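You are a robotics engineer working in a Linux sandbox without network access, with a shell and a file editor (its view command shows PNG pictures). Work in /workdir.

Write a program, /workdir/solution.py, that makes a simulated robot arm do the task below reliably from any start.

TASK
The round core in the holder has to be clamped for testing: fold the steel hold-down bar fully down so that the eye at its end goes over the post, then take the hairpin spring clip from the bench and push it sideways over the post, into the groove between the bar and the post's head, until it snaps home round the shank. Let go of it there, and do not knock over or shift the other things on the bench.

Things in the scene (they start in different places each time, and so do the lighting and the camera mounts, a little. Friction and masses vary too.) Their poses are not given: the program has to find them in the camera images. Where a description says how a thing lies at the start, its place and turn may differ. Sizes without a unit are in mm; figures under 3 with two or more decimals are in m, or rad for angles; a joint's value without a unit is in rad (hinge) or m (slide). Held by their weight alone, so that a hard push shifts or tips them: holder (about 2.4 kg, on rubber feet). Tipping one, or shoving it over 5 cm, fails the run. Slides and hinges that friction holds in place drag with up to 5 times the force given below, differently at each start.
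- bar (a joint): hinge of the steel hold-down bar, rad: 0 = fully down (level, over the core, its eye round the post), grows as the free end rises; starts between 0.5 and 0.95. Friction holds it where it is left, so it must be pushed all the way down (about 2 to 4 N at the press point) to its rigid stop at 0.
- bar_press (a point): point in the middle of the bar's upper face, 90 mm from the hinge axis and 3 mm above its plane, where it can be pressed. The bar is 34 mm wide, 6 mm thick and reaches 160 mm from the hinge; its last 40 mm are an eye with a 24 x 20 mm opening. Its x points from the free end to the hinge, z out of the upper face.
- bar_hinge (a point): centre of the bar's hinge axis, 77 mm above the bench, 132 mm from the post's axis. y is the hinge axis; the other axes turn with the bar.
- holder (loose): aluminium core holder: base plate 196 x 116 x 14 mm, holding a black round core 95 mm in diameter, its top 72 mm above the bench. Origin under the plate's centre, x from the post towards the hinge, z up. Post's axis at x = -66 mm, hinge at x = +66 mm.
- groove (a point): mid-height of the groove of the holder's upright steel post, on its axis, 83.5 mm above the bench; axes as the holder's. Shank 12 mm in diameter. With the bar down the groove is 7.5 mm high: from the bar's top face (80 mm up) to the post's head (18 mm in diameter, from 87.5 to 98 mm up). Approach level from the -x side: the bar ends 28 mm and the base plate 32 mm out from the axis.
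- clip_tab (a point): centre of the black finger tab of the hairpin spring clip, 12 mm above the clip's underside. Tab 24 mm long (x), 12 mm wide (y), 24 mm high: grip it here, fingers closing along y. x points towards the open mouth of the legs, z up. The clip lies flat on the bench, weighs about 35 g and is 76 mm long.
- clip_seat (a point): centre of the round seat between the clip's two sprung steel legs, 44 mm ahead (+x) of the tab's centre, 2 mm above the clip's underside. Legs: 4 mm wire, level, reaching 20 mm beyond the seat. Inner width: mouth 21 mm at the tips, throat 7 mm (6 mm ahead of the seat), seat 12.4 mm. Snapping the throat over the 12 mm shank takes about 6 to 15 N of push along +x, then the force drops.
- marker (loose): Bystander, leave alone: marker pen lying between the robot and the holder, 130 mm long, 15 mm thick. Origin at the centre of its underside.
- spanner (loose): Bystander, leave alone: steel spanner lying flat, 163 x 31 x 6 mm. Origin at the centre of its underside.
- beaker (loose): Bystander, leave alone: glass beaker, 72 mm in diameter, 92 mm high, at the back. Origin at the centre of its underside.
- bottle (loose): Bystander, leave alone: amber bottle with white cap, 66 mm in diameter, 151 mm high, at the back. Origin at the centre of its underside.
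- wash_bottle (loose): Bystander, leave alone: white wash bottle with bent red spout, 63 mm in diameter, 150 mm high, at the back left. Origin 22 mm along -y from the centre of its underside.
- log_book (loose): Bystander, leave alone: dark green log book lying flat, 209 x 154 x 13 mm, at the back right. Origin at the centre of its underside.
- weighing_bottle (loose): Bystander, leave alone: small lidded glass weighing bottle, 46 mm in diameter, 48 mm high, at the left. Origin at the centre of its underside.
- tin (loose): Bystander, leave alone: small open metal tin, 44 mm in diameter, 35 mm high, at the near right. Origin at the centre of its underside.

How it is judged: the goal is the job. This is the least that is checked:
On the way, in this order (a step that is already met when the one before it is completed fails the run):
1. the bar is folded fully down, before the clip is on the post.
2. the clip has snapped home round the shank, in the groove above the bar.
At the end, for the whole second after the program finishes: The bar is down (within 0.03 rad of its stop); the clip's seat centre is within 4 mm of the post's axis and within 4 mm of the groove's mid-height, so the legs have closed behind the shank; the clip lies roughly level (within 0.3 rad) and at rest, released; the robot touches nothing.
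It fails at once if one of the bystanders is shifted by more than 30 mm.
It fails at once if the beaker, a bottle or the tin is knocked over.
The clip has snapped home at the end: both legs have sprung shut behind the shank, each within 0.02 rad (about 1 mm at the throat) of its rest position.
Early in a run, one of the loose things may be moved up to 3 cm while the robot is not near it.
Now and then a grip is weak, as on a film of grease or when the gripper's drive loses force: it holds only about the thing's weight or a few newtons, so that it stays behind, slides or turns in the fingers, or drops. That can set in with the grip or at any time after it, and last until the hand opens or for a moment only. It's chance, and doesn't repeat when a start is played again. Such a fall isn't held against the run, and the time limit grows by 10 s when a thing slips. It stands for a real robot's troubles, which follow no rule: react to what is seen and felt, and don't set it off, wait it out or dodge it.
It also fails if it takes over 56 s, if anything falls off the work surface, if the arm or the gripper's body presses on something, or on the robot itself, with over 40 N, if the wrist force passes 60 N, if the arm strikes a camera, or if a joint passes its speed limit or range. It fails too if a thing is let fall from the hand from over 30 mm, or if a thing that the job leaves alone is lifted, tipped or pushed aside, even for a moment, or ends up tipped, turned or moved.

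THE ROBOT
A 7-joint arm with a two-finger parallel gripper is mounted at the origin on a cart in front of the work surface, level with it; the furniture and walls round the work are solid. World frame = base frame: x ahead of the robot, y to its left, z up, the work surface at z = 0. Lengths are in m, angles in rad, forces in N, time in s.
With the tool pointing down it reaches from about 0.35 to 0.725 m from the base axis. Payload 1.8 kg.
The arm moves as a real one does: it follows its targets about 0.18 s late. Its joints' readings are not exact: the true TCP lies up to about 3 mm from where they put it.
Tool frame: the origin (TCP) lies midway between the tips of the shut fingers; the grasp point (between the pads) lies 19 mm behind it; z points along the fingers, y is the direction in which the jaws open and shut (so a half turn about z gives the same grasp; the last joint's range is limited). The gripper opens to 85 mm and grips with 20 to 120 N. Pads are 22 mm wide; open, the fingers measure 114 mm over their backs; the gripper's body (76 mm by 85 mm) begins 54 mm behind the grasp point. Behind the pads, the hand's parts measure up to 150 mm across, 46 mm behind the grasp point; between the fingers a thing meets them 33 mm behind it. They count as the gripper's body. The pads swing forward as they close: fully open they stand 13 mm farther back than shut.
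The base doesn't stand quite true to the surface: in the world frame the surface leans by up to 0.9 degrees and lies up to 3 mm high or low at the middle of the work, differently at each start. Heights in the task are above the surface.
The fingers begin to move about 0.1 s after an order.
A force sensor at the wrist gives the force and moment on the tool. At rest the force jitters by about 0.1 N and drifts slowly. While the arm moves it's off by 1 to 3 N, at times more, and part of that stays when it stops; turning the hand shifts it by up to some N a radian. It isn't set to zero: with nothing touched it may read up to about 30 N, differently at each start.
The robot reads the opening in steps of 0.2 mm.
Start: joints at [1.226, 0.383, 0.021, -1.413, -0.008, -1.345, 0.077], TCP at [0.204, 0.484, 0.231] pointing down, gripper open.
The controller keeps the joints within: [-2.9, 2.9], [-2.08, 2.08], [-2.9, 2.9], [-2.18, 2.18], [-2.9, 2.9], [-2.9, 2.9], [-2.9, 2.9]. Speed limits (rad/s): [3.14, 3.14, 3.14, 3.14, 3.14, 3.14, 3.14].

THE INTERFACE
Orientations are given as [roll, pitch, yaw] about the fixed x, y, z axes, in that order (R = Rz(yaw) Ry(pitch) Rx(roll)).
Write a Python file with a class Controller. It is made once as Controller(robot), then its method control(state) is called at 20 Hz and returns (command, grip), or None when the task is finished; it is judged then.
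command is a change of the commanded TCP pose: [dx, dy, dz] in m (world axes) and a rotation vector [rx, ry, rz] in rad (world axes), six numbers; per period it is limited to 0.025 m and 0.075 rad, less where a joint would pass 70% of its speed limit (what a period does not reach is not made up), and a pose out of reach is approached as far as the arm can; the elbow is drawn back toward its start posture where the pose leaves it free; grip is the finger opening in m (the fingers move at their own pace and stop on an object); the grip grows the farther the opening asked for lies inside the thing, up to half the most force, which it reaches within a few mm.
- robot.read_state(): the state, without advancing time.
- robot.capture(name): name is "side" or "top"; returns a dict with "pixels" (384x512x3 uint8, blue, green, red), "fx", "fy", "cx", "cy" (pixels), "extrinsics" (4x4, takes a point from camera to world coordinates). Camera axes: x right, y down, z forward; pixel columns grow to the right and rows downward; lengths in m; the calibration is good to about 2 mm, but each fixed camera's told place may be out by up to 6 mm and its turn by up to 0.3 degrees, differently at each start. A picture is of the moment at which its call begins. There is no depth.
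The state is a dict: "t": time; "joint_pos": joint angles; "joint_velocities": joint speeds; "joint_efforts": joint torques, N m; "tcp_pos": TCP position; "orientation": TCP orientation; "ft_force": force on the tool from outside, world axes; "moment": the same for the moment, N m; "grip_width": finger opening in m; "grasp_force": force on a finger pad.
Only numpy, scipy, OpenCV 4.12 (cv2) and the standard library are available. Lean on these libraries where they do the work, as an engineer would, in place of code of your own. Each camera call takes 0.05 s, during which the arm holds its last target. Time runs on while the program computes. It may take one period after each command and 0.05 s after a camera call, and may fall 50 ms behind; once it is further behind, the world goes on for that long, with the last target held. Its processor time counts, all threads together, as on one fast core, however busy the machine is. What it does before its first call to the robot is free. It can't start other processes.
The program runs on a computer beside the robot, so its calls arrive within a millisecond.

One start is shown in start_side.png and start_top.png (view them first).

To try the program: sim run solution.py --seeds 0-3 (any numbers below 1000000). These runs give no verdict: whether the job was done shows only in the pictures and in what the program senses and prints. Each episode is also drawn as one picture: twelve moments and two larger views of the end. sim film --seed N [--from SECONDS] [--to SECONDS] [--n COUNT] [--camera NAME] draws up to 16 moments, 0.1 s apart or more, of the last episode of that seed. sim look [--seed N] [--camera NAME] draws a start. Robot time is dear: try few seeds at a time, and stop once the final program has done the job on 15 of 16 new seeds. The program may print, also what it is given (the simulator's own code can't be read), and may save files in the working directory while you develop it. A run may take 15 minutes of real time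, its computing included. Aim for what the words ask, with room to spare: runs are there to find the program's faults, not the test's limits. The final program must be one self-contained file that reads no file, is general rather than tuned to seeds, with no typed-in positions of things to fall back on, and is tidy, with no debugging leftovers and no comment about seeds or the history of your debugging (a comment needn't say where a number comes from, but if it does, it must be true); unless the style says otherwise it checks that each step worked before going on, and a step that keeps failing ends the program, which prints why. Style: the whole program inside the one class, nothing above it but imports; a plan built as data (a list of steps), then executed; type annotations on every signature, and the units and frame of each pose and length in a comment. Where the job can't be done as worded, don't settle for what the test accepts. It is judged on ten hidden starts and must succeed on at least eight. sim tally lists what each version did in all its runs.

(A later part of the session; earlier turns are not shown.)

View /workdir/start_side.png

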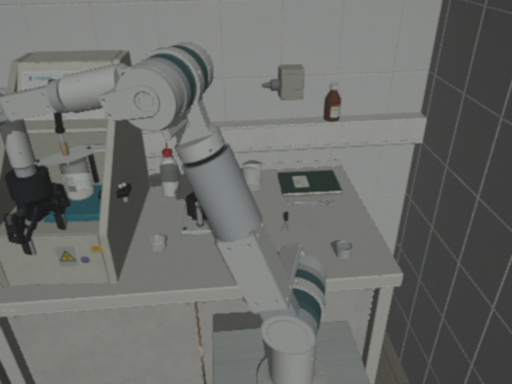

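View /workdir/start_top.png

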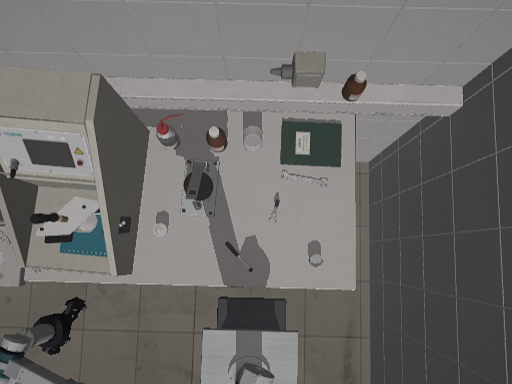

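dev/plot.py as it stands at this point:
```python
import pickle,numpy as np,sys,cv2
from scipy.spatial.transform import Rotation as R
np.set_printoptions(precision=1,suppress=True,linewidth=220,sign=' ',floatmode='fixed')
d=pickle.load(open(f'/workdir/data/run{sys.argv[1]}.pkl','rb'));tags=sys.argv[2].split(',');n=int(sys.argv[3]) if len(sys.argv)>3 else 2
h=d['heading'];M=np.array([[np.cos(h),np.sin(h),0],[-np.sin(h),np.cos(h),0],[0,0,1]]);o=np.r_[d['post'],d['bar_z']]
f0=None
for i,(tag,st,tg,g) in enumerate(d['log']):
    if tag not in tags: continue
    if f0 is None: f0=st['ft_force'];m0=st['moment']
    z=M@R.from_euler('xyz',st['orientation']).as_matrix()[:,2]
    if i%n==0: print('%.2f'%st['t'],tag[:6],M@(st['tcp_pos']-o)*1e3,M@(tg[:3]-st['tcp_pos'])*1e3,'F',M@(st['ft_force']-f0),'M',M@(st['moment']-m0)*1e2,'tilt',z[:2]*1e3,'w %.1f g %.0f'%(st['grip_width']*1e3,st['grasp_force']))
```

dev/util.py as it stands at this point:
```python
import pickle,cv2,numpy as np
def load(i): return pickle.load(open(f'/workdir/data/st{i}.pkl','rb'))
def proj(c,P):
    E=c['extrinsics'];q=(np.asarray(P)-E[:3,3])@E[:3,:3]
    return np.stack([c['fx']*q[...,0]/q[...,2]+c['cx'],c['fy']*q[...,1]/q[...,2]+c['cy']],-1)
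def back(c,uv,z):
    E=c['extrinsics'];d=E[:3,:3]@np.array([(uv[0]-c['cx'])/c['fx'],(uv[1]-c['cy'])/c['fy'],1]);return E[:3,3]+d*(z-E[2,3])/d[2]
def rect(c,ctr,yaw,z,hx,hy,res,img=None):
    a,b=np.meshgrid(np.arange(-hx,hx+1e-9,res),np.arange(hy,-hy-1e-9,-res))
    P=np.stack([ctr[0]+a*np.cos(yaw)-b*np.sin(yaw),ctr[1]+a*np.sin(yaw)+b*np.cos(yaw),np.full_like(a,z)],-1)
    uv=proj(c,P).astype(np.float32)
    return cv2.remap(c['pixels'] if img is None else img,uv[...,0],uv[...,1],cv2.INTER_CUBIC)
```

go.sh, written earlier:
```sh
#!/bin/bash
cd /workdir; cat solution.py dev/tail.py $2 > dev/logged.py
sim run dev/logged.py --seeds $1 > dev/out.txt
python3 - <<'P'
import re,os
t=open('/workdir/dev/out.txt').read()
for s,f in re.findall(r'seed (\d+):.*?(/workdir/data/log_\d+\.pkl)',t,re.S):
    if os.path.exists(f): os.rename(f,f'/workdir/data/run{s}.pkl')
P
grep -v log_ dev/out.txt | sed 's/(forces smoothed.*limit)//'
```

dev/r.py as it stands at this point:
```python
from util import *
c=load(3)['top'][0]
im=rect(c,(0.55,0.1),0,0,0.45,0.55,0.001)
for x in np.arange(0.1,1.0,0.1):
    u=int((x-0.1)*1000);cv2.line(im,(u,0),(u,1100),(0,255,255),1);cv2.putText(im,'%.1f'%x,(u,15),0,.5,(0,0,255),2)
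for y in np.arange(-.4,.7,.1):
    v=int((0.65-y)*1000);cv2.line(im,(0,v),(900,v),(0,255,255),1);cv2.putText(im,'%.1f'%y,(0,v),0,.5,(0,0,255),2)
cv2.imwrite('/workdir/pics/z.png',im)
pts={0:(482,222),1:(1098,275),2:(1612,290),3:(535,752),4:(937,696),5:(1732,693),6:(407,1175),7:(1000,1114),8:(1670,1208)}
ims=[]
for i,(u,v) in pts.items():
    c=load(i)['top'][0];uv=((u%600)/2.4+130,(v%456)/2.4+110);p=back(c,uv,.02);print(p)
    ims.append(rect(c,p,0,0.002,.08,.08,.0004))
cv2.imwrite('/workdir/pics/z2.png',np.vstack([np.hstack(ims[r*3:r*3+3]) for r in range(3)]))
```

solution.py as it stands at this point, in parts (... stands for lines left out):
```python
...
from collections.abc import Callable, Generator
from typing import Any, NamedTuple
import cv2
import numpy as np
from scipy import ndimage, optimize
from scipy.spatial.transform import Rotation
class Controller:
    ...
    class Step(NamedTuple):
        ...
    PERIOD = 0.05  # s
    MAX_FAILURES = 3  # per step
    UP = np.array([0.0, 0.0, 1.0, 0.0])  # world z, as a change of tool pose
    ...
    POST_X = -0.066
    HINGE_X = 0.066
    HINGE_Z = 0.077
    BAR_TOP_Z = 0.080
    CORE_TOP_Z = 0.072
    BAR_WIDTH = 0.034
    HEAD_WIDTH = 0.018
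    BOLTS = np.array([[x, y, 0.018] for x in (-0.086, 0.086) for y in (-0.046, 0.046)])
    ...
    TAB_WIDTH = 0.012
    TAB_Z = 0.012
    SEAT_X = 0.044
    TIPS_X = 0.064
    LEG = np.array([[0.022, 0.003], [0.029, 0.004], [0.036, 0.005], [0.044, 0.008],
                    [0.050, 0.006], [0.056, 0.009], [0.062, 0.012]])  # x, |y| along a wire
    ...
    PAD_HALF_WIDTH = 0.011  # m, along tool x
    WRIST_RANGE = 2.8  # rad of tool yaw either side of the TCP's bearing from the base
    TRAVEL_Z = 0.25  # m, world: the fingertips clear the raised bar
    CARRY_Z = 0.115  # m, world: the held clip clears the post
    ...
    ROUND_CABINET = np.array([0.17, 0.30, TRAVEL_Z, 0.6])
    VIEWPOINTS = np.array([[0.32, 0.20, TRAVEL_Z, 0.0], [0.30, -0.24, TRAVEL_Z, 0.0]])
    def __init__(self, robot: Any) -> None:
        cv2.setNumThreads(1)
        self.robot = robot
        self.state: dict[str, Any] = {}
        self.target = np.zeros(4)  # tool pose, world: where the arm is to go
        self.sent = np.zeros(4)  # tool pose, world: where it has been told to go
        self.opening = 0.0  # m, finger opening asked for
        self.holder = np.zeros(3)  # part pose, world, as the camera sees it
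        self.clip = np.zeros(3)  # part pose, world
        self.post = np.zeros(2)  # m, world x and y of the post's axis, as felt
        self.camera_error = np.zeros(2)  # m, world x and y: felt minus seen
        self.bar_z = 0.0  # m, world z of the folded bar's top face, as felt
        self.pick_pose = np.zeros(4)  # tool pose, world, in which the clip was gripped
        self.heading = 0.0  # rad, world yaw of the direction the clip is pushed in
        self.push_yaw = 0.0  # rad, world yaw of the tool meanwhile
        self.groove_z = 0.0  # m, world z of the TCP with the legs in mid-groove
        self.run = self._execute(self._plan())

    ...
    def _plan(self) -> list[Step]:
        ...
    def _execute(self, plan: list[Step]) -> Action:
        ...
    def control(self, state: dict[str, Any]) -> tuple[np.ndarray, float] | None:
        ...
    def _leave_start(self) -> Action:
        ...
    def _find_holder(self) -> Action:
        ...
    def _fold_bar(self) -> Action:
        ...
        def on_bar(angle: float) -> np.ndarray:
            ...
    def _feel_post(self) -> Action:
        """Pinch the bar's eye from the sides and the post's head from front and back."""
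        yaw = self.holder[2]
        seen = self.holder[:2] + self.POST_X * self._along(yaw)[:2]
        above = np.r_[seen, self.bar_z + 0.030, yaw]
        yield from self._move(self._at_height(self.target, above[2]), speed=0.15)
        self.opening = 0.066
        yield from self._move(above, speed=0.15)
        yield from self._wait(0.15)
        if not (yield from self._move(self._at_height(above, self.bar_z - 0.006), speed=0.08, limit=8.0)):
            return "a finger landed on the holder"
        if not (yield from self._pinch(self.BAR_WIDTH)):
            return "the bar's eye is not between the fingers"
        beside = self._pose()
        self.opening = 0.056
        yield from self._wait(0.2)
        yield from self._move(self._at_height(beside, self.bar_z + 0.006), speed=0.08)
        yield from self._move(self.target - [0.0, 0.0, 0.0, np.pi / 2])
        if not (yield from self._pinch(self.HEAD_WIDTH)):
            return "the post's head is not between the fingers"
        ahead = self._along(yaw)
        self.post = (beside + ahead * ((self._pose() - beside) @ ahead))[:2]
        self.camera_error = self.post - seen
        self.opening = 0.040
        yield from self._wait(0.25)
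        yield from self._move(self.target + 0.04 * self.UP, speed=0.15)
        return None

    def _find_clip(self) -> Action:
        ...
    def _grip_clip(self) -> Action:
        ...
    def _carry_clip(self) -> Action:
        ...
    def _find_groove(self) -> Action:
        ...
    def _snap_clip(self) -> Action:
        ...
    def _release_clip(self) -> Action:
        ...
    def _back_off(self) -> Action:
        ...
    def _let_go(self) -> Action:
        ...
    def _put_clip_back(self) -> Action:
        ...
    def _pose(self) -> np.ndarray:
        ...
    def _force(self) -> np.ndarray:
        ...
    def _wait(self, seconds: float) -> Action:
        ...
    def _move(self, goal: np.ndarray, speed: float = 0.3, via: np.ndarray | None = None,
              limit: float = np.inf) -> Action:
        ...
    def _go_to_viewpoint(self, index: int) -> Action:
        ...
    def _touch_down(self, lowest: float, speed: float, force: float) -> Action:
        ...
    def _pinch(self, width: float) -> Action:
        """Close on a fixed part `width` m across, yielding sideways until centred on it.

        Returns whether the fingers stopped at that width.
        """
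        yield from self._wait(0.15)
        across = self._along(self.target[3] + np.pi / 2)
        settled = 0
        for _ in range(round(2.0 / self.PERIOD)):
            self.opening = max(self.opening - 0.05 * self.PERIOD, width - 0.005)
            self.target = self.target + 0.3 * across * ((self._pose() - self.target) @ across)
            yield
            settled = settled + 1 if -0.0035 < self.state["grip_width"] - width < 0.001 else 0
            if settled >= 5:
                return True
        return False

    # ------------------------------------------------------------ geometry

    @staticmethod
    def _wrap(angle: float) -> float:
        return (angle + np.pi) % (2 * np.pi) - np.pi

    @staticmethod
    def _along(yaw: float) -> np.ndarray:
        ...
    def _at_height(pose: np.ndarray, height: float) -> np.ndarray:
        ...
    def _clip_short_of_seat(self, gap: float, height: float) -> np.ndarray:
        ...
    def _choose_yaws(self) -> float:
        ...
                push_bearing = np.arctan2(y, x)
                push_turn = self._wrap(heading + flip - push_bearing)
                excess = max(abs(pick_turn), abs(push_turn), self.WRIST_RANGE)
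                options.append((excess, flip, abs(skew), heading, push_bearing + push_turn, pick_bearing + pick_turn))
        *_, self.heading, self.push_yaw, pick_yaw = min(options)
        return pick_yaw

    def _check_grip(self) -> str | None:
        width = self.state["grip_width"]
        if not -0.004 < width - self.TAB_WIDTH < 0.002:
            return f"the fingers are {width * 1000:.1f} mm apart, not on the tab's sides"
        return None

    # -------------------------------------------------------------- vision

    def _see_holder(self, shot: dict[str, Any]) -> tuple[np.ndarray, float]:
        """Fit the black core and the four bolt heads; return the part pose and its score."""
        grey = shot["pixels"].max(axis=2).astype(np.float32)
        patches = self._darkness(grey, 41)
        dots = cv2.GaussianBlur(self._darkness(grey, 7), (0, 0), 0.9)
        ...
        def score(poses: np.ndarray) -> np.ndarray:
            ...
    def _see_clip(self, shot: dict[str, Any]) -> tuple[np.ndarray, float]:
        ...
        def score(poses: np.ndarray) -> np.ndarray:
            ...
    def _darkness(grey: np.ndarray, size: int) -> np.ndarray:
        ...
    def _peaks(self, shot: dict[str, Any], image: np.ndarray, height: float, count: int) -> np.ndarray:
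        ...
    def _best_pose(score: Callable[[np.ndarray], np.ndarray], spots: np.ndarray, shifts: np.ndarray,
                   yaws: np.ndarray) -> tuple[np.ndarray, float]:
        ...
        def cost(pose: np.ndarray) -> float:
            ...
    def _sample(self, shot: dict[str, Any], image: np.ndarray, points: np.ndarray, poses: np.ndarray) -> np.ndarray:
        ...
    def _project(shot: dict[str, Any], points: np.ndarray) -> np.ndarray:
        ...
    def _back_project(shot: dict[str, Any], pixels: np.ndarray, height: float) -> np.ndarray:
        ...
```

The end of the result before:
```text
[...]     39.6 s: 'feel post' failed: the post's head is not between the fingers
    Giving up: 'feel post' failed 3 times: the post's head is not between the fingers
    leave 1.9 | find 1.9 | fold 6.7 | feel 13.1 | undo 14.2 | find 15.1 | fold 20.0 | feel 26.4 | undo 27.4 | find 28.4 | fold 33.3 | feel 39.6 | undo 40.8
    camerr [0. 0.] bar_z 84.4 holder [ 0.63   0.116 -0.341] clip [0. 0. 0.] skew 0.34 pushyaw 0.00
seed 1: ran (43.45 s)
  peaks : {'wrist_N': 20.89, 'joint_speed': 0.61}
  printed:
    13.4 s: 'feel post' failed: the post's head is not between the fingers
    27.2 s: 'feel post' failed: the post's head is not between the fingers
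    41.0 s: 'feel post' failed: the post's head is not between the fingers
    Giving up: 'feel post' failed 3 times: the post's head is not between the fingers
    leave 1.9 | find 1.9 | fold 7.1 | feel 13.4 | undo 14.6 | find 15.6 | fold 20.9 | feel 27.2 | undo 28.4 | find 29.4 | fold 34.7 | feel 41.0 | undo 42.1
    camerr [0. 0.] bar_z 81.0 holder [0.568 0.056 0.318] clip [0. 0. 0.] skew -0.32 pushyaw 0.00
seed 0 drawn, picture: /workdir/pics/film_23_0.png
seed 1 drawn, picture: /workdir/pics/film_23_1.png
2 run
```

```bash
cd /workdir; for s in 0 1; do python3 dev/plot.py $s "feel post" 3 2>/dev/null| sed -n 12,43p; done
```

```text
8.45 feel p [567.2 137.5  -5.3] [-0.3  0.4 -0.8] F [  7.6  -0.8 -17.1] M [ -16.4 -152.9    0.4] tilt [ 0.0 -0.2] w 46.0 g 0
8.60 feel p [567.1 137.1  -5.6] [-0.4  0.4 -0.6] F [  7.8  -0.9 -17.3] M [ -14.1 -152.8    0.6] tilt [-0.3 -0.1] w 38.6 g 0
8.75 feel p [568.0 138.4  -5.5] [-1.1 -0.2 -0.7] F [  7.4   0.1 -13.7] M [   5.8 -146.1    1.0] tilt [ 2.7  3.3] w 31.9 g 50
8.90 feel p [568.0 138.4  -5.5] [-1.0  0.1 -0.7] F [  7.3   0.1 -12.5] M [  10.4 -147.3   -0.2] tilt [ 2.6  2.4] w 31.7 g 59
9.05 feel p [568.1 137.9  -6.2] [-1.0  0.5  0.0] F [  7.7  -1.0 -18.1] M [ -14.5 -154.5    0.4] tilt [ 2.3  0.5] w 37.5 g 0
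9.20 feel p [567.3 136.6  -6.0] [ 0.6  1.8  9.9] F [  7.7  -0.6 -17.2] M [ -12.1 -152.6    0.2] tilt [-0.8 -0.6] w 55.8 g 0
9.35 feel p [563.2 136.3  -3.9] [ 4.8  2.1  9.7] F [  7.6  -0.9 -18.1] M [ -14.1 -151.0    0.4] tilt [-14.0  -3.6] w 56.0 g 0
9.50 feel p [ 567.9  137.0    3.3] [ 0.1  1.4  2.5] F [  7.8  -0.7 -17.0] M [ -14.0 -155.7    0.5] tilt [-1.1 -1.3] w 56.0 g 0
9.65 feel p [ 568.1  137.2    5.4] [-0.1  1.2  0.4] F [  8.1  -1.6 -17.3] M [ -15.7 -151.6    0.2] tilt [-0.6  0.4] w 56.0 g 0
9.80 feel p [ 568.6  137.2    8.0] [-0.6  1.1 -2.2] F [  7.6  -0.9 -17.2] M [ -14.7 -150.1    1.5] tilt [ 3.1  1.8] w 56.0 g 0
9.95 feel p [ 568.8  137.3    8.9] [-0.8  1.1 -3.1] F [  7.3  -1.0 -17.8] M [ -16.1 -148.5    2.0] tilt [ 4.5  2.4] w 56.0 g 0
10.10 feel p [ 568.8  137.4    8.9] [-0.7  1.0 -3.1] F [  7.9  -1.7 -17.5] M [ -14.6 -148.9    2.8] tilt [ 4.4  2.6] w 56.0 g 0
10.25 feel p [ 568.8  137.5    8.9] [-0.7  0.9 -3.0] F [  6.0  -1.6 -17.3] M [ -13.1 -147.1    4.0] tilt [ 4.2  2.8] w 56.0 g 0
10.40 feel p [ 568.7  137.5    8.8] [-0.7  0.8 -3.0] F [  6.4  -1.7 -17.2] M [ -11.1 -146.4    4.0] tilt [ 4.0  3.0] w 56.0 g 0
10.55 feel p [ 568.7  137.6    8.8] [-0.7  0.8 -2.9] F [  7.0  -2.4 -17.0] M [  -8.5 -145.4    5.0] tilt [ 4.0  3.1] w 56.0 g 0
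10.70 feel p [ 568.7  137.7    8.7] [-0.7  0.7 -2.9] F [  7.0  -2.7 -16.7] M [  -7.8 -143.7    4.8] tilt [ 3.9  3.2] w 56.0 g 0
10.85 feel p [ 568.7  137.7    8.7] [-0.7  0.6 -2.9] F [  5.7  -2.7 -17.9] M [  -4.8 -143.9    5.1] tilt [ 3.9  3.3] w 56.0 g 0
11.00 feel p [ 568.7  137.7    8.7] [-0.7  0.7 -2.9] F [  6.2  -2.4 -17.8] M [  -6.7 -143.3    5.6] tilt [ 4.0  3.2] w 56.0 g 0
11.15 feel p [ 569.0  137.6    8.1] [-0.3  0.6 -2.3] F [  5.6  -2.3 -17.6] M [  -6.1 -143.5    5.1] tilt [ 2.9  1.1] w 56.0 g 0
11.30 feel p [ 569.4  137.8    6.8] [-0.3  0.2 -1.0] F [  5.7  -2.5 -17.3] M [  -4.2 -144.0    5.4] tilt [ 0.7  0.1] w 48.6 g 0
11.45 feel p [ 570.2  137.7    6.0] [-0.5  0.1 -0.2] F [  5.8  -2.2 -17.5] M [  -6.6 -144.5    5.3] tilt [ 0.0 -0.3] w 41.1 g 0
11.60 feel p [ 570.2  137.1    6.2] [-0.1  0.5 -0.4] F [  5.7  -2.2 -17.4] M [  -3.9 -143.5    6.1] tilt [-0.2 -0.4] w 33.7 g 0
11.75 feel p [ 567.6  137.7    6.2] [ 1.5  0.3 -0.4] F [  2.3  -2.7 -15.0] M [ -0.4 -70.2   6.7] tilt [-8.0  1.9] w 26.2 g 2
11.90 feel p [ 564.3  138.9    6.4] [ 2.3 -0.1 -0.6] F [ -4.0  -2.6 -11.0] M [-9.3 57.2 10.5] tilt [-14.0   4.4] w 18.7 g 5
12.05 feel p [ 563.4  139.2    6.7] [ 1.3  0.3 -0.9] F [ -0.7  -2.3 -12.9] M [-2.2 -9.4  9.4] tilt [-11.8   3.0] w 14.1 g 53
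12.20 feel p [ 563.4  139.2    6.7] [ 0.6  0.6 -0.9] F [  1.8  -2.4 -14.1] M [ -2.0 -50.5  11.8] tilt [-6.7  1.3] w 14.1 g 53
12.35 feel p [ 563.4  139.2    6.7] [ 0.4  0.7 -0.9] F [  1.6  -2.2 -13.9] M [ -0.5 -44.7  10.9] tilt [-3.5  0.8] w 14.1 g 53
12.50 feel p [ 563.4  139.2    6.7] [ 0.3  0.7 -0.9] F [  1.2  -2.2 -13.2] M [ -0.4 -35.9  13.8] tilt [-2.2  0.7] w 14.1 g 53
12.65 feel p [ 563.4  139.2    6.7] [ 0.3  0.7 -0.9] F [  0.7  -2.1 -12.6] M [ -0.9 -24.9  12.9] tilt [-1.6  0.7] w 14.1 g 53
12.80 feel p [ 563.4  139.2    6.8] [ 0.2  0.7 -0.9] F [  0.6  -2.1 -12.5] M [  1.4 -26.6  12.1] tilt [-1.4  0.7] w 14.1 g 53
12.95 feel p [ 563.4  139.2    6.8] [ 0.2  0.7 -1.0] F [  0.5  -2.2 -12.7] M [  0.2 -26.1  13.2] tilt [-1.4  0.7] w 14.1 g 53
20.05 feel p [607.4 123.5  -0.0] [  0.1   0.0  15.0] F [ 7.4  0.4 -5.4] M [  10.9 -147.3   -0.3] tilt [ 0.9 -1.1] w 0.0 g 6
8.75 feel p [505.8  36.0  -5.3] [-0.6  0.1 -0.9] F [  7.8  -0.1 -11.1] M [  -1.3 -152.7    1.6] tilt [ 0.1  0.5] w 51.1 g 0
8.90 feel p [506.3  34.4  -5.1] [-0.9  0.9 -1.0] F [  7.8  -1.0 -10.9] M [  -8.4 -155.3    1.1] tilt [ 1.2 -2.4] w 43.7 g 0
9.05 feel p [507.9  30.2  -5.2] [-1.6  2.4 -1.0] F [  8.3  -2.2 -11.1] M [ -19.8 -153.5    0.9] tilt [ 5.1 -4.9] w 36.2 g 0
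9.20 feel p [507.8  30.3  -4.8] [-1.0  0.6 -1.4] F [ 7.9 -0.1 -4.4] M [ -13.4 -157.6    4.5] tilt [ 4.6 -2.9] w 31.5 g 59
9.35 feel p [507.8  30.3  -4.8] [-0.9  0.4 -1.3] F [ 8.1 -0.1 -3.7] M [ -11.8 -164.4    2.9] tilt [ 4.3 -2.3] w 31.5 g 59
9.50 feel p [504.5  31.7  -6.7] [ 2.5 -1.1  2.3] F [  5.7   0.5 -11.4] M [   1.9 -139.4    0.6] tilt [-7.0  4.3] w 44.9 g 0
9.65 feel p [505.5  30.8  -6.3] [ 2.3 -0.5 12.1] F [  7.8  -0.4 -11.4] M [  -2.6 -154.9    0.8] tilt [-5.2  1.5] w 56.0 g 0
9.80 feel p [506.1  29.8  -0.1] [ 1.7  0.5  5.9] F [  7.8  -0.7 -10.2] M [  -5.6 -154.5    0.9] tilt [-8.0 -1.0] w 56.0 g 0
9.95 feel p [ 507.7   30.0    4.3] [ 0.1  0.4  1.5] F [  7.6   0.0 -11.6] M [  -0.1 -153.0   -0.3] tilt [-4.0  0.4] w 56.0 g 0
10.10 feel p [ 508.0   29.2    6.1] [-0.2  1.1 -0.3] F [  8.2  -0.1 -11.5] M [  -3.5 -153.9    2.3] tilt [-1.8  0.4] w 56.0 g 0
10.25 feel p [ 508.6   29.2    8.2] [-0.8  1.2 -2.3] F [  7.8  -0.1 -10.7] M [  -2.3 -152.6    1.7] tilt [ 1.9  1.1] w 56.0 g 0
10.40 feel p [ 508.5   29.3    8.3] [-0.7  1.0 -2.5] F [  7.6   0.1 -11.6] M [  -0.1 -153.0    1.9] tilt [ 2.1  1.6] w 56.0 g 0
10.55 feel p [ 508.5   29.4    8.3] [-0.7  0.9 -2.5] F [  7.1  -0.5 -11.8] M [   1.0 -153.5    3.1] tilt [ 1.9  1.9] w 56.0 g 0
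10.70 feel p [ 508.5   29.5    8.2] [-0.7  0.8 -2.4] F [  6.8   0.1 -10.8] M [   1.6 -153.3    4.9] tilt [ 1.8  2.1] w 56.0 g 0
10.85 feel p [ 508.5   29.6    8.2] [-0.7  0.7 -2.4] F [  6.1   1.5 -10.7] M [   2.9 -155.7    5.4] tilt [ 1.7  2.3] w 56.0 g 0
11.00 feel p [ 508.5   29.9    8.2] [-0.7  0.4 -2.3] F [  6.8   0.1 -11.1] M [   3.0 -155.7    7.6] tilt [ 1.6  2.4] w 56.0 g 0
11.15 feel p [ 508.4   30.7    8.1] [-0.6 -0.4 -2.3] F [  7.1   0.9 -11.6] M [   1.5 -156.4    8.0] tilt [ 1.6  2.5] w 56.0 g 0
11.30 feel p [ 508.4   30.7    8.1] [-0.6 -0.3 -2.3] F [  6.6   1.5 -11.2] M [   2.4 -156.7    9.4] tilt [ 1.7  2.4] w 56.0 g 0
11.45 feel p [ 508.5   30.6    8.1] [-0.5 -0.2 -2.3] F [  6.9   1.1 -11.4] M [   3.5 -155.1    8.8] tilt [ 1.5  2.5] w 56.0 g 0
11.60 feel p [ 509.1   30.2    7.2] [-0.6  0.4 -1.4] F [  6.7   1.4 -11.3] M [   2.0 -157.0    8.9] tilt [ 0.2  0.5] w 53.7 g 0
11.75 feel p [ 510.2   30.1    6.4] [-0.9  0.6 -0.6] F [  6.9   1.3 -11.3] M [   4.4 -156.3    9.7] tilt [ 0.1 -0.3] w 46.0 g 0
11.90 feel p [ 510.5   29.9    6.5] [-0.6  1.0 -0.6] F [  6.7   1.3 -11.2] M [   4.3 -157.6   10.0] tilt [ 0.1 -0.3] w 38.6 g 0
12.05 feel p [ 510.7   30.0    6.5] [-0.6  1.1 -0.7] F [  6.8   1.0 -11.3] M [   1.7 -157.5   11.1] tilt [ 0.0 -0.1] w 31.1 g 0
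12.20 feel p [ 510.9   30.0    6.6] [-0.5  1.1 -0.8] F [  6.8   1.3 -11.4] M [   3.5 -157.9    8.9] tilt [ 0.0 -0.0] w 23.6 g 0
12.35 feel p [ 512.2   30.2    6.8] [-1.0  1.2 -1.0] F [  7.1   1.1 -11.4] M [   5.5 -158.1    8.9] tilt [ 3.6  0.2] w 16.4 g 13
12.50 feel p [ 512.2   30.2    7.0] [-0.6  1.3 -1.1] F [ 6.7  1.4 -9.9] M [   5.1 -158.0    9.3] tilt [ 1.8 -0.1] w 14.1 g 53
12.65 feel p [ 512.2   30.2    7.0] [-0.5  1.4 -1.1] F [ 6.7  1.3 -9.2] M [   4.2 -157.9    9.4] tilt [ 0.1 -0.5] w 14.1 g 53
12.80 feel p [ 512.2   30.2    7.0] [-0.5  1.4 -1.1] F [ 6.5  1.3 -8.5] M [   2.1 -152.5    7.9] tilt [-0.6 -0.6] w 14.1 g 53
12.95 feel p [ 512.2   30.2    7.0] [-0.4  1.4 -1.1] F [ 6.1  1.3 -7.7] M [   3.2 -149.2    8.9] tilt [-0.9 -0.7] w 14.1 g 53
13.10 feel p [ 512.2   30.2    6.9] [-0.4  1.4 -1.1] F [ 5.7  1.0 -7.0] M [   3.2 -140.1    8.6] tilt [-0.8 -0.7] w 14.1 g 53
13.25 feel p [ 512.2   30.2    6.9] [-0.4  1.4 -1.1] F [ 5.1  1.1 -6.1] M [   0.1 -129.1    8.1] tilt [-0.7 -0.7] w 14.1 g 53
13.40 feel p [ 512.2   30.2    6.9] [-0.4  1.4 -1.1] F [ 4.9  1.0 -5.8] M [   0.6 -125.1    7.2] tilt [-0.7 -0.7] w 14.1 g 54
```

```bash
cd /workdir; python3 - <<'E'
s=open('solution.py').read()
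a=s.index("        settled = 0\n"); b=s.index("    # ------------------------------------------------------------ geometry")
s=s[:a]+'''        openings = np.arange(self.opening, width - 0.007, -0.04 * self.PERIOD)
        for self.opening in np.r_[openings, [width - 0.007] * 5]:
            self.target = self.target + 0.5 * across * ((self._pose() - self.target) @ across)
            yield
        return self._fingers_on(width)

'''+s[b:]
a=s.index("    def _check_grip"); b=s.index("    # -------------------------------------------------------------- vision")
s=s[:a]+'''    def _fingers_on(self, width: float) -> bool:
        """Whether the fingers squeeze something `width` m across; the pads give a few mm."""
        return -0.0055 < self.state["grip_width"] - width < 0.002

    def _check_grip(self) -> str | None:
        if self._fingers_on(self.TAB_WIDTH):
            return None
        return f"the fingers are {self.state['grip_width'] * 1000:.1f} mm apart, not on the tab's sides"

'''+s[b:]
s=s.replace("self.opening = 0.056","self.opening = 0.050")
open('solution.py','w').write(s)
E
dev/go.sh 0; for s in 0; do python3 dev/plot.py $s "find groove,snap clip,release clip" 2 | head -90; done
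```

```text
seed 0: ran (32.1 s)
  peaks : {'wrist_N': 19.68, 'joint_speed': 0.69}
  printed:
    land -0.003474305705454192
    30.8 s: done, the bar is down and the clip is on the post
    leave 1.9 | find 1.9 | fold 6.7 | feel 13.2 | find 14.5 | grip 19.7 | carry 22.1 | find 24.4 | snap 27.9 | release 30.8
    camerr [-3.4  1.5] bar_z 84.2 holder [ 0.629  0.116 -0.338] clip [ 0.593 -0.223  0.601] skew 0.00 pushyaw -0.34
seed 0 drawn, picture: /workdir/pics/film_24_0.png
1 run
22.10 find g [-72.9  -9.6  33.4] [-9.1  9.6 -4.1] F [ 0.0  0.0  0.0] M [ 0.0  0.0  0.0] tilt [ 0.2  5.5] w 10.7 g 60
22.20 find g [-78.7  -2.0  33.3] [ -3.3   2.0 -12.9] F [-0.6  0.6 -1.3] M [ 0.5  4.6 -1.1] tilt [-0.2  5.8] w 10.7 g 60
22.30 find g [-79.4  -0.2  32.1] [ -2.6   0.2 -20.5] F [-0.1  0.5 -0.1] M [-2.3 -0.5 -0.9] tilt [ 4.2  6.1] w 10.7 g 60
22.40 find g [-79.6  -1.0  24.9] [ -2.4   1.0 -14.9] F [-0.3  0.1 -0.8] M [-3.3  0.7 -0.7] tilt [ 4.6  3.9] w 10.7 g 60
22.50 find g [-81.0  -0.8  17.0] [-1.0  0.8 -7.0] F [-0.3 -0.1 -1.0] M [-1.8 -1.6 -0.3] tilt [ 1.6  1.9] w 10.7 g 60
22.60 find g [-81.7  -0.2  13.3] [-0.3  0.2 -3.3] F [-0.6  0.0 -0.8] M [-1.6 -0.1  1.6] tilt [ 0.6  1.2] w 10.7 g 60
22.70 find g [-81.4  -0.6  11.9] [-0.6  0.6 -2.9] F [ 0.0  0.0 -0.8] M [-2.3 -0.3 -1.4] tilt [ 1.1  0.2] w 10.7 g 60
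22.80 find g [-81.4  -0.5  11.1] [-0.6  0.5 -3.1] F [-0.0  0.2 -0.9] M [-1.5 -1.8 -1.2] tilt [ 0.7  0.3] w 10.7 g 60
22.90 find g [-81.4  -0.7  10.2] [-0.6  0.7 -3.2] F [-0.0  0.2 -0.7] M [-2.2 -2.0 -0.2] tilt [ 0.5  0.1] w 10.7 g 60
23.00 find g [-81.4  -0.7   9.1] [-0.6  0.7 -3.1] F [-0.1 -0.2 -0.7] M [-2.9 -1.0 -1.0] tilt [ 0.2  0.0] w 10.7 g 60
23.10 find g [-81.4  -0.8   8.0] [-0.6  0.8 -3.0] F [-0.2  0.1 -0.7] M [-3.5 -1.6 -1.0] tilt [ 0.1 -0.0] w 10.7 g 60
23.20 find g [-81.4  -0.8   7.0] [-0.6  0.8 -3.0] F [-0.4 -0.0 -0.7] M [-3.7 -0.8 -0.3] tilt [ 0.0 -0.0] w 10.7 g 60
23.30 find g [-81.4  -0.8   6.0] [-0.6  0.8 -3.0] F [-0.0  0.1 -0.6] M [-0.9 -1.5 -0.6] tilt [ 0.0 -0.0] w 10.7 g 60
23.40 find g [-81.4  -0.8   5.0] [-0.6  0.8 -3.0] F [-0.0  0.0 -0.6] M [-2.5 -0.8 -0.8] tilt [ 0.0 -0.0] w 10.7 g 60
23.50 find g [-81.4  -0.8   4.0] [-0.6  0.8 -3.0] F [-0.1  0.3 -0.9] M [-2.1 -2.2  0.2] tilt [-0.0 -0.1] w 10.7 g 60
23.60 find g [-81.4  -0.8   3.0] [-0.6  0.8 -3.0] F [ 0.2  0.1 -0.7] M [-2.7 -3.3 -1.4] tilt [-0.0 -0.0] w 10.7 g 60
23.70 find g [-81.4  -0.8   2.0] [-0.6  0.8 -3.0] F [-0.3 -0.2 -0.5] M [-2.5 -0.5 -0.1] tilt [-0.0 -0.0] w 10.7 g 60
23.80 find g [-81.4  -0.8   1.0] [-0.6  0.8 -3.0] F [ 0.2  0.1 -0.8] M [-2.3 -2.0 -1.7] tilt [-0.0 -0.0] w 10.7 g 60
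23.90 find g [-81.4  -0.8  -0.0] [-0.6  0.8 -3.0] F [ 0.0  0.1 -0.7] M [-2.1 -2.4 -1.3] tilt [ 0.0 -0.1] w 10.7 g 61
24.00 find g [-80.9  -0.8  -0.5] [-1.1  0.8 -2.3] F [-0.7 -0.2  1.8] M [-2.2 -6.0 -0.6] tilt [ 1.6 -0.2] w 10.7 g 61
24.10 find g [-80.7  -0.8  -0.8] [-1.3  0.8  1.1] F [-0.9 -0.1  4.0] M [ -2.5 -10.1  -1.4] tilt [ 2.2 -0.4] w 10.7 g 61
24.20 find g [-80.7  -0.8  -0.8] [-1.3  0.8  1.9] F [-0.8 -0.1  4.5] M [ -4.7 -12.3  -1.1] tilt [ 2.0 -0.6] w 10.7 g 61
24.30 find g [-80.7  -0.8  -0.9] [-1.3  0.8  1.9] F [-0.7 -0.1  4.7] M [ -2.2 -14.8  -0.1] tilt [ 1.8 -1.0] w 10.7 g 61
24.40 snap c [-80.7  -0.9  -0.9] [-0.7  0.9  1.9] F [-0.7  0.1  4.8] M [  0.9 -19.8   0.5] tilt [ 1.5 -1.6] w 10.7 g 61
24.50 snap c [-80.7  -1.1  -0.9] [ 3.4  1.1  1.9] F [-0.7 -0.0  5.1] M [  1.9 -21.1  -0.5] tilt [ 1.2 -2.3] w 10.7 g 61
24.60 snap c [-80.6  -1.5  -0.8] [ 9.1  1.5  1.8] F [-1.2 -0.0  5.4] M [  1.2 -11.7   0.0] tilt [-0.4 -2.6] w 10.7 g 61
24.70 snap c [-79.3  -1.9  -0.1] [ 13.1   1.9   1.1] F [-1.4  0.2  1.7] M [ 0.8 -3.1  1.0] tilt [-5.2 -2.4] w 10.7 g 61
24.80 snap c [-73.8  -2.5   0.3] [ 9.8  2.5  0.8] F [-0.6 -0.1  0.0] M [-1.3 -3.0 -1.3] tilt [-4.3 -3.7] w 10.7 g 61
24.90 snap c [-68.4  -2.0   0.5] [ 5.4  2.0  0.5] F [-0.2  0.1 -1.0] M [-2.8 -3.0  0.8] tilt [-2.7 -2.0] w 10.7 g 61
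25.00 snap c [-64.0  -1.0   0.9] [ 2.0  1.0  0.1] F [ 0.2 -0.1 -0.8] M [-1.0 -4.5 -0.9] tilt [ 1.5  1.1] w 10.7 g 61
25.10 snap c [-62.8  -0.8   1.2] [ 1.8  0.8 -0.2] F [-0.2 -0.1 -1.0] M [-2.3 -1.6 -1.4] tilt [ 0.3  0.9] w 10.7 g 61
25.20 snap c [-61.8  -0.6   1.5] [ 1.8  0.6 -0.5] F [-0.1 -0.1 -0.8] M [-1.4 -0.8 -0.5] tilt [ 0.1  0.9] w 10.7 g 61
25.30 snap c [-61.0  -0.2   1.6] [ 2.0  0.2 -0.6] F [-0.3  0.0 -0.8] M [ 2.8  2.6  1.8] tilt [-0.5  1.3] w 10.7 g 61
25.40 snap c [-60.3   0.1   1.6] [ 2.3 -0.1 -0.6] F [-0.5  0.4 -0.9] M [ 5.8  7.6  3.4] tilt [-1.2  1.9] w 10.7 g 60
25.50 snap c [-60.1   0.1   1.7] [ 3.1 -0.1 -0.6] F [-0.9  0.9 -0.7] M [ 12.5  13.4   3.4] tilt [-3.5  1.2] w 10.7 g 61
25.60 snap c [-59.9   0.0   1.6] [ 3.9 -0.0 -0.6] F [-1.1  0.6 -1.0] M [ 14.7  21.3   4.3] tilt [-5.7  0.6] w 10.7 g 61
25.70 snap c [-59.4  -0.0   1.3] [ 4.4  0.0 -0.3] F [-2.8  0.2 -0.4] M [  6.1  45.6   1.2] tilt [-6.8  0.9] w 10.7 g 61
25.80 snap c [-58.7   0.1   1.1] [ 4.7 -0.1 -0.0] F [-3.9  0.1 -0.8] M [  4.7  65.1   1.0] tilt [-7.6  1.5] w 10.7 g 61
25.90 snap c [-57.8   0.2   0.9] [ 4.8 -0.2  0.1] F [-4.6  0.3 -0.9] M [  0.9  80.8   0.6] tilt [-7.6  1.8] w 10.7 g 61
26.00 snap c [-55.4  -0.1   1.2] [ 3.4  0.1 -0.2] F [-3.9  0.6 -1.2] M [ 11.9  62.4   2.7] tilt [-4.0  0.6] w 10.7 g 60
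26.10 snap c [-47.6  -1.0   3.1] [-3.4  1.0 -2.1] F [ 1.2  0.1  1.9] M [ 28.1  19.9  13.9] tilt [13.7 -1.5] w 10.7 g 60
26.20 snap c [-48.0  -0.4   2.9] [-2.0  0.4 -1.9] F [-0.1  1.7 -0.8] M [31.3 -4.4  7.6] tilt [ 9.6  1.5] w 10.7 g 61
26.30 snap c [-48.0  -0.5   2.7] [-1.0  0.5 -1.7] F [ 0.3  2.0 -0.8] M [35.4 -8.8  9.6] tilt [ 6.8  1.0] w 10.7 g 61
26.40 snap c [-48.0  -0.5   2.4] [ 0.0  0.5 -1.4] F [ 0.3  1.8 -0.4] M [36.3 -7.1 10.2] tilt [ 4.2  0.9] w 10.7 g 61
26.50 snap c [-48.0  -0.5   2.1] [ 1.0  0.5 -1.0] F [-0.3  1.9 -0.3] M [ 33.6   0.7   7.6] tilt [ 1.8  0.9] w 10.7 g 61
26.60 snap c [-47.9  -0.3   1.8] [ 1.9  0.3 -0.8] F [-0.8  1.7 -0.4] M [ 32.0   7.3   8.0] tilt [-0.5  1.2] w 10.7 g 61
26.70 snap c [-47.7  -0.1   1.5] [ 2.7  0.1 -0.5] F [-1.4  1.7 -0.6] M [ 29.2  21.6   7.1] tilt [-2.8  1.8] w 10.7 g 61
26.80 snap c [-47.6  -0.2   1.4] [ 3.6  0.2 -0.4] F [-1.8  1.5 -0.5] M [ 32.7  29.4   7.2] tilt [-5.3  1.3] w 10.7 g 61
26.90 snap c [-47.6  -0.2   1.4] [ 4.6  0.2 -0.4] F [-2.7  1.6 -0.5] M [ 32.3  43.8   6.9] tilt [-7.8  0.5] w 10.7 g 61
27.00 snap c [-47.4  -0.0   1.0] [ 5.4  0.0  0.0] F [-4.8  1.1  0.1] M [ 20.1  80.1   3.9] tilt [-9.6  1.2] w 10.7 g 61
27.10 snap c [-47.2   0.1   0.8] [ 6.2 -0.1  0.2] F [-6.6  0.5  1.3] M [   6.8  119.5    1.2] tilt [-11.7   1.6] w 10.7 g 61
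27.20 snap c [-47.2   0.3   0.8] [ 7.2 -0.3  0.2] F [-8.1 -0.2  2.7] M [ -2.4 141.2  -0.6] tilt [-13.8   2.1] w 10.7 g 61
27.30 snap c [-47.1   0.5   0.8] [ 8.1 -0.5  0.2] F [-9.1 -0.5  3.6] M [-11.2 163.0  -0.4] tilt [-16.0   2.6] w 10.7 g 61
27.40 snap c [-47.0   1.1   0.8] [ 9.0 -1.1  0.2] F [-10.1  -0.4   4.8] M [-11.9 176.4  -1.7] tilt [-18.0   3.9] w 10.7 g 61
27.50 snap c [-46.9   1.3   0.8] [-0.0 -0.1  0.0] F [-11.5  -0.8   6.2] M [-21.5 199.3  -4.9] tilt [-20.1   4.3] w 10.9 g 61
27.60 snap c [-47.0   1.4   0.7] [-0.0 -0.2  0.1] F [-9.8 -0.9  5.4] M [-19.6 167.4  -4.9] tilt [-17.3   1.1] w 10.7 g 61
27.70 snap c [-47.0   1.5   0.6] [ 0.1 -0.3  0.2] F [-7.0 -0.7  3.7] M [-13.9 123.1  -3.5] tilt [-11.5  -1.0] w 10.7 g 61
27.80 snap c [-47.1   1.6   0.5] [ 0.1 -0.4  0.3] F [-6.1 -0.1  3.5] M [ -5.3 105.7  -1.8] tilt [-9.3 -0.9] w 10.7 g 61
27.90 snap c [-47.1   1.5   0.5] [ 0.1 -0.4  0.3] F [-5.8 -0.2  3.3] M [  1.8 100.4  -0.6] tilt [-8.6 -0.6] w 10.7 g 61
28.00 releas [-47.1   1.5   0.5] [ 0.1 -0.3  0.3] F [-5.7  0.1  3.2] M [ 1.4 97.6 -0.9] tilt [-8.4 -0.5] w 10.7 g 61
28.10 releas [-43.0  -0.4   0.7] [-4.0  1.6  0.1] F [ 0.1  0.5 -0.3] M [ 0.3  0.7 -0.1] tilt [ 3.9 -7.7] w 16.6 g 0
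28.20 releas [-39.4  -5.4   1.2] [-7.6  6.6 -0.4] F [ 0.0 -0.8 -1.5] M [-4.5 -4.0 -0.9] tilt [ 7.4 -9.3] w 31.5 g 0
28.30 releas [-42.0  -2.3   1.0] [-5.0  3.5  1.5] F [-0.5  0.6 -0.8] M [ 1.6 -0.3  0.0] tilt [ 4.2 -2.3] w 34.1 g 0
28.40 releas [-44.6   0.7   1.5] [-2.4  0.5 12.2] F [-0.7  0.5 -0.4] M [ 4.9  0.8 -0.4] tilt [ 2.9  0.9] w 34.1 g 0
28.50 releas [-45.3  -1.3   4.3] [-1.7  2.5 25.7] F [ 0.3 -0.7 -0.9] M [-3.2 -7.3  0.9] tilt [ 2.6 -4.0] w 34.1 g 0
28.60 releas [-48.6  -3.4  12.8] [  1.6   4.6  31.7] F [-0.1 -0.8 -2.6] M [-5.2 -0.3 -0.5] tilt [-6.9 -8.2] w 34.1 g 0
28.70 releas [-46.8  -0.9  27.5] [-0.2  2.1 23.3] F [ 0.3 -0.0  0.3] M [-1.7 -0.1  0.2] tilt [-0.5 -2.3] w 34.1 g 0
28.80 releas [-47.2   0.9  40.6] [  0.3   0.3  12.1] F [ 0.2 -0.5  0.3] M [-2.2 -1.1 -1.6] tilt [ 1.1 -0.4] w 34.1 g 0
28.90 releas [-47.6   1.6  48.0] [ 0.6 -0.9  9.8] F [ 0.0 -0.3 -0.3] M [-0.7 -1.2 -0.4] tilt [ 0.4  0.5] w 34.1 g 0
29.00 releas [-47.3   0.7  52.4] [-0.0 -1.5 13.3] F [ 0.6  0.0 -0.3] M [-3.7 -3.1 -1.1] tilt [-0.3 -0.6] w 34.1 g 0
29.10 releas [-47.4   0.2  57.8] [-0.6 -4.9 17.8] F [ 0.3  0.5 -0.6] M [-3.3 -2.3 -1.3] tilt [-1.2 -0.2] w 34.1 g 0
29.20 releas [-47.3  -1.7  65.5] [ -1.9 -10.2  21.4] F [ 0.3 -0.7 -0.7] M [-2.2 -1.5 -1.2] tilt [-0.9 -0.2] w 34.1 g 0
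29.30 releas [-47.8  -5.4  75.0] [ -3.4 -18.4  23.7] F [-0.5 -0.3 -0.1] M [-1.0 -2.4 -0.0] tilt [-0.6  0.2] w 34.1 g 0
29.40 releas [-49.2 -11.6  86.0] [ -4.9 -29.4  24.6] F [-0.6 -0.3 -0.3] M [-1.5 -1.5 -0.6] tilt [-0.6  0.8] w 34.1 g 0
29.50 releas [-49.2 -21.4  99.4] [ -8.8 -42.8  22.6] F [-0.5  2.1 -0.1] M [ 4.8 -4.3 -0.5] tilt [ 4.2  4.0] w 34.1 g 0
29.60 releas [-51.3 -38.7 111.6] [-11.7 -54.9  20.7] F [-0.8  0.9 -1.5] M [ 1.2 -3.8  0.6] tilt [ 5.4  3.5] w 34.1 g 0
29.70 releas [-55.0 -60.8 123.1] [-14.1 -68.1  18.3] F [ 0.6  0.9 -1.7] M [ 2.1 -2.7 -1.4] tilt [ 5.5  4.0] w 34.1 g 0
29.80 releas [-59.2 -89.4 133.8] [-16.6 -79.8  15.2] F [-0.3  1.4 -0.6] M [ 0.8 -3.1 -1.8] tilt [ 6.3  3.5] w 34.1 g 0
29.90 releas [ -64.5 -123.7  143.3] [-18.9 -89.7  11.7] F [ 1.1  1.3 -2.0] M [ 2.2 -2.8 -0.4] tilt [ 7.0  3.0] w 34.1 g 0
30.00 releas [ -70.5 -163.3  151.4] [-20.7 -96.3   8.0] F [-0.1  0.7 -1.9] M [ 0.4 -1.4 -1.9] tilt [ 7.9  2.1] w 34.1 g 0
30.10 releas [ -77.2 -206.8  157.8] [-21.8 -99.0   4.6] F [-0.6 -1.0  1.0] M [-2.2 -1.2  0.6] tilt [ 8.6  1.0] w 34.1 g 0
30.20 releas [ -84.4 -252.7  162.6] [-21.9 -96.8   1.7] F [ 0.3 -1.0  0.2] M [-1.9 -1.4  0.2] tilt [ 9.1 -0.2] w 34.1 g 0
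30.30 releas [ -92.0 -298.6  165.9] [-20.9 -89.4  -0.6] F [ 1.2  0.3 -0.9] M [-3.9 -2.3 -0.7] tilt [ 9.3 -1.5] w 34.1 g 0
30.40 releas [ -99.8 -342.4  168.0] [-18.2 -76.3  -2.3] F [ 0.9 -0.1 -0.6] M [-3.6 -0.7  0.7] tilt [ 8.4 -2.2] w 34.1 g 0
30.50 releas [-107.7 -383.3  168.8] [-13.8 -55.4  -3.0] F [ 0.3 -0.5 -1.5] M [-6.4 -3.0  0.7] tilt [ 7.6 -4.0] w 34.1 g 0
30.60 releas [-118.0 -417.1  168.9] [ -4.7 -28.8  -3.1] F [ 0.2 -1.2 -1.5] M [-4.3 -1.9 -0.6] tilt [ 3.6 -3.3] w 34.1 g 0
30.70 releas [-124.1 -438.2  169.1] [ 1.4 -7.6 -3.3] F [-0.9 -0.8 -0.5] M [-9.3 -2.1 -0.4] tilt [-0.5 -4.3] w 34.1 g 0
```

View /workdir/pics/film_24_0.png

```bash
cd /workdir; python3 dev/plot.py 0 "grip clip" 2 | tail -32; cat > dev/end.py <<'E'
from util import *
import sys
L=[]
for s in sys.argv[1:]:
    d=pickle.load(open(f'/workdir/data/run{s}.pkl','rb'));c=[c for t,c in d['pics'] if c['extrinsics'][2,3]>1.2][-1]
    im=rect(c,d['post']-d['camera_error'],d['holder'][2],.085,.1,.06,.0005)[:240,:400].copy()
    cv2.putText(im,s,(5,20),0,.7,(0,0,255),2);cv2.circle(im,(200,120),2,(0,255,0),-1);L.append(im)
while len(L)%4 and len(L)>1: L.append(L[0]*0)
cv2.imwrite('/workdir/pics/z.png',np.vstack([np.hstack(L[i:i+4]) for i in range(0,len(L),4)]))
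E
python3 dev/end.py 0
```

View /workdir/pics/z.png

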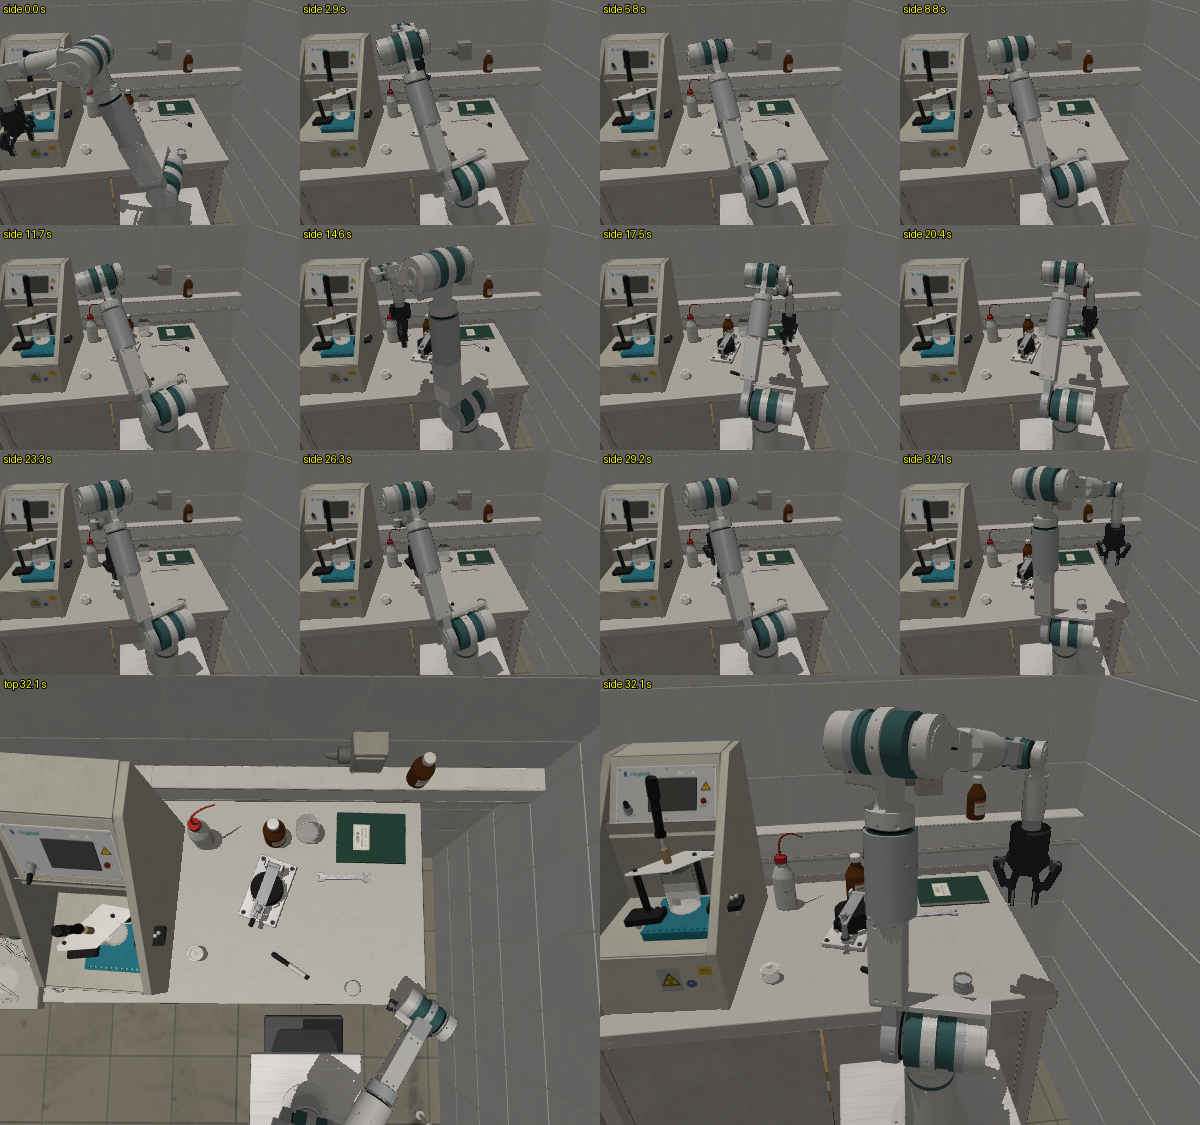

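```text
16.50 grip c [ 102.5 -298.0   65.1] [ 31.9 -24.3 -10.3] F [ 1.9  2.0 -0.2] M [ -0.8 -28.0 -10.3] tilt [ 3.2 -2.9] w 40.0 g 0
16.60 grip c [ 118.3 -312.2   60.3] [ 24.6 -16.8  -8.1] F [ 1.5  1.3 -0.6] M [ -0.0 -28.9  -9.7] tilt [ 3.0 -2.6] w 40.0 g 0
16.70 grip c [ 131.1 -324.4   56.7] [16.4 -8.1 -5.7] F [ 1.2  1.7 -0.6] M [ -3.2 -30.4 -11.1] tilt [ 3.3 -5.6] w 40.0 g 0
16.80 grip c [ 139.9 -330.2   53.7] [ 8.1 -2.7 -4.3] F [ 1.9  2.5 -0.5] M [ -0.2 -31.2 -10.1] tilt [ 2.8 -2.1] w 40.0 g 0
16.90 grip c [ 145.0 -335.0   52.2] [  3.0   2.1 -12.3] F [ 2.1  2.0 -0.5] M [ -1.4 -28.1  -8.9] tilt [ 2.7 -3.6] w 40.0 g 0
17.00 grip c [ 146.8 -335.4   49.3] [  1.2   2.5 -26.1] F [ 1.3  1.7 -0.2] M [  0.3 -27.8 -10.1] tilt [ 0.9 -1.9] w 40.0 g 0
17.10 grip c [ 149.3 -334.4   42.3] [ -1.3   1.5 -39.8] F [ 1.9  2.2  1.2] M [ -0.7 -29.6 -11.4] tilt [ 3.2 -1.4] w 40.0 g 0
17.20 grip c [ 151.5 -332.2   27.0] [ -3.4  -0.6 -46.7] F [ 1.9  1.6 -0.6] M [  2.1 -26.9  -9.3] tilt [ 7.7  1.2] w 40.0 g 0
17.30 grip c [ 150.9 -330.0    7.6] [ -2.8  -2.9 -48.1] F [ 0.3  2.7 -0.3] M [  8.1 -27.4 -11.6] tilt [ 4.7  3.1] w 40.0 g 0
17.40 grip c [ 150.9 -331.0  -13.4] [ -2.9  -1.9 -43.6] F [ 0.8  1.9 -0.8] M [  1.0 -26.6 -10.1] tilt [ 4.1  0.8] w 40.0 g 0
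17.50 grip c [ 150.7 -330.9  -33.7] [ -2.6  -2.0 -33.0] F [ 1.1  2.6 -0.9] M [  1.9 -28.1 -10.7] tilt [ 3.2  1.5] w 40.0 g 0
17.60 grip c [ 150.4 -330.6  -50.3] [ -2.3  -2.3 -17.7] F [ 1.2  2.6 -2.0] M [  2.4 -28.2 -11.0] tilt [ 2.4  2.1] w 40.0 g 0
17.70 grip c [ 149.7 -331.2  -60.7] [-1.7 -1.7 -7.3] F [ 0.7  2.0 -1.2] M [  2.1 -26.3 -10.4] tilt [ 1.2  1.3] w 40.0 g 0
17.80 grip c [ 149.5 -332.6  -64.7] [-1.4 -0.3 -3.3] F [ 1.4  2.2 -0.4] M [  0.5 -27.5 -10.3] tilt [ 1.4 -0.2] w 40.0 g 0
17.90 grip c [ 149.3 -333.1  -65.9] [-1.3  0.2 -4.1] F [ 1.3  2.4 -0.6] M [  1.9 -28.2 -11.3] tilt [ 1.5 -0.2] w 40.0 g 0
18.00 grip c [ 149.2 -333.5  -66.9] [-1.2  0.6 -5.1] F [ 1.2  2.4 -0.3] M [  2.0 -28.0  -9.5] tilt [ 1.5 -0.4] w 40.0 g 0
18.10 grip c [ 149.0 -333.6  -68.6] [-0.9  0.7 -5.4] F [ 1.2  2.0 -0.5] M [  2.5 -27.8 -10.8] tilt [ 1.0 -0.2] w 40.0 g 0
18.20 grip c [ 148.8 -333.6  -70.7] [-0.8  0.8 -5.3] F [ 1.3  1.7 -0.8] M [  0.7 -27.2  -9.8] tilt [ 0.5 -0.1] w 40.0 g 0
18.30 grip c [ 148.7 -333.7  -72.7] [-0.7  0.8 -5.3] F [ 1.8  2.1 -0.4] M [  1.1 -28.3 -10.5] tilt [ 0.3 -0.1] w 40.0 g 0
18.40 grip c [ 148.7 -333.7  -74.8] [-0.6  0.8 -5.2] F [ 1.4  2.2 -0.4] M [  0.6 -27.9 -10.3] tilt [ 0.1 -0.1] w 40.0 g 0
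18.50 grip c [ 148.6 -333.7  -76.8] [-0.6  0.8 -5.2] F [ 1.3  1.9 -0.4] M [  2.1 -26.9  -9.4] tilt [ 0.1 -0.1] w 40.0 g 0
18.60 grip c [ 148.6 -333.7  -78.8] [-0.6  0.8 -5.2] F [ 0.9  2.2 -0.4] M [  0.6 -28.0  -9.5] tilt [ 0.0 -0.1] w 40.0 g 0
18.70 grip c [ 148.6 -333.7  -80.8] [-0.6  0.8 -5.2] F [ 1.6  2.1 -0.6] M [  2.1 -27.5 -11.3] tilt [ 0.0 -0.1] w 40.0 g 0
18.80 grip c [ 148.6 -333.7  -82.8] [-0.6  0.8 -5.2] F [ 1.2  2.4 -0.5] M [  3.0 -28.1 -11.5] tilt [ 0.0 -0.1] w 40.0 g 0
18.90 grip c [ 148.5 -333.7  -84.1] [-0.5  0.8 -3.3] F [ 1.0  2.4  2.4] M [  6.6 -35.1 -11.0] tilt [-0.3 -0.2] w 40.0 g 2
19.00 grip c [ 148.6 -333.7  -84.2] [-0.6  0.8  3.5] F [ 0.1  2.2  8.1] M [27.7 18.6 -9.5] tilt [-0.1 -0.4] w 40.0 g 4
19.10 grip c [ 148.6 -333.7  -84.2] [-0.6  0.8  5.1] F [ 1.2  2.6  8.3] M [ 26.0  -7.5 -11.4] tilt [-0.2 -0.5] w 40.0 g 5
19.20 grip c [ 148.4 -333.8  -84.1] [-0.4  1.0  5.0] F [ 1.5  2.0  2.9] M [  7.8 -27.7 -12.0] tilt [-0.4 -0.8] w 40.0 g 2
19.30 grip c [ 145.5 -331.7  -83.0] [ 2.6 -1.2  3.9] F [-0.9  3.4  8.9] M [ 34.4   8.5 -12.0] tilt [-9.2  3.4] w 26.8 g 5
19.40 grip c [ 145.4 -332.0  -82.5] [ 2.7 -0.9  3.3] F [ 0.5  2.8  4.2] M [ 19.9  -9.6 -11.4] tilt [-9.1  2.3] w 11.9 g 11
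19.50 grip c [ 145.6 -332.1  -82.3] [ 2.5 -0.7  3.2] F [ 1.3  3.1  4.7] M [ 24.1 -28.8 -11.0] tilt [-8.5  2.1] w 10.7 g 63
19.60 grip c [ 145.6 -332.1  -82.3] [ 2.5 -0.7  3.2] F [ 1.5  3.2  4.5] M [ 24.3 -28.1  -9.8] tilt [-8.3  2.1] w 10.7 g 63
```

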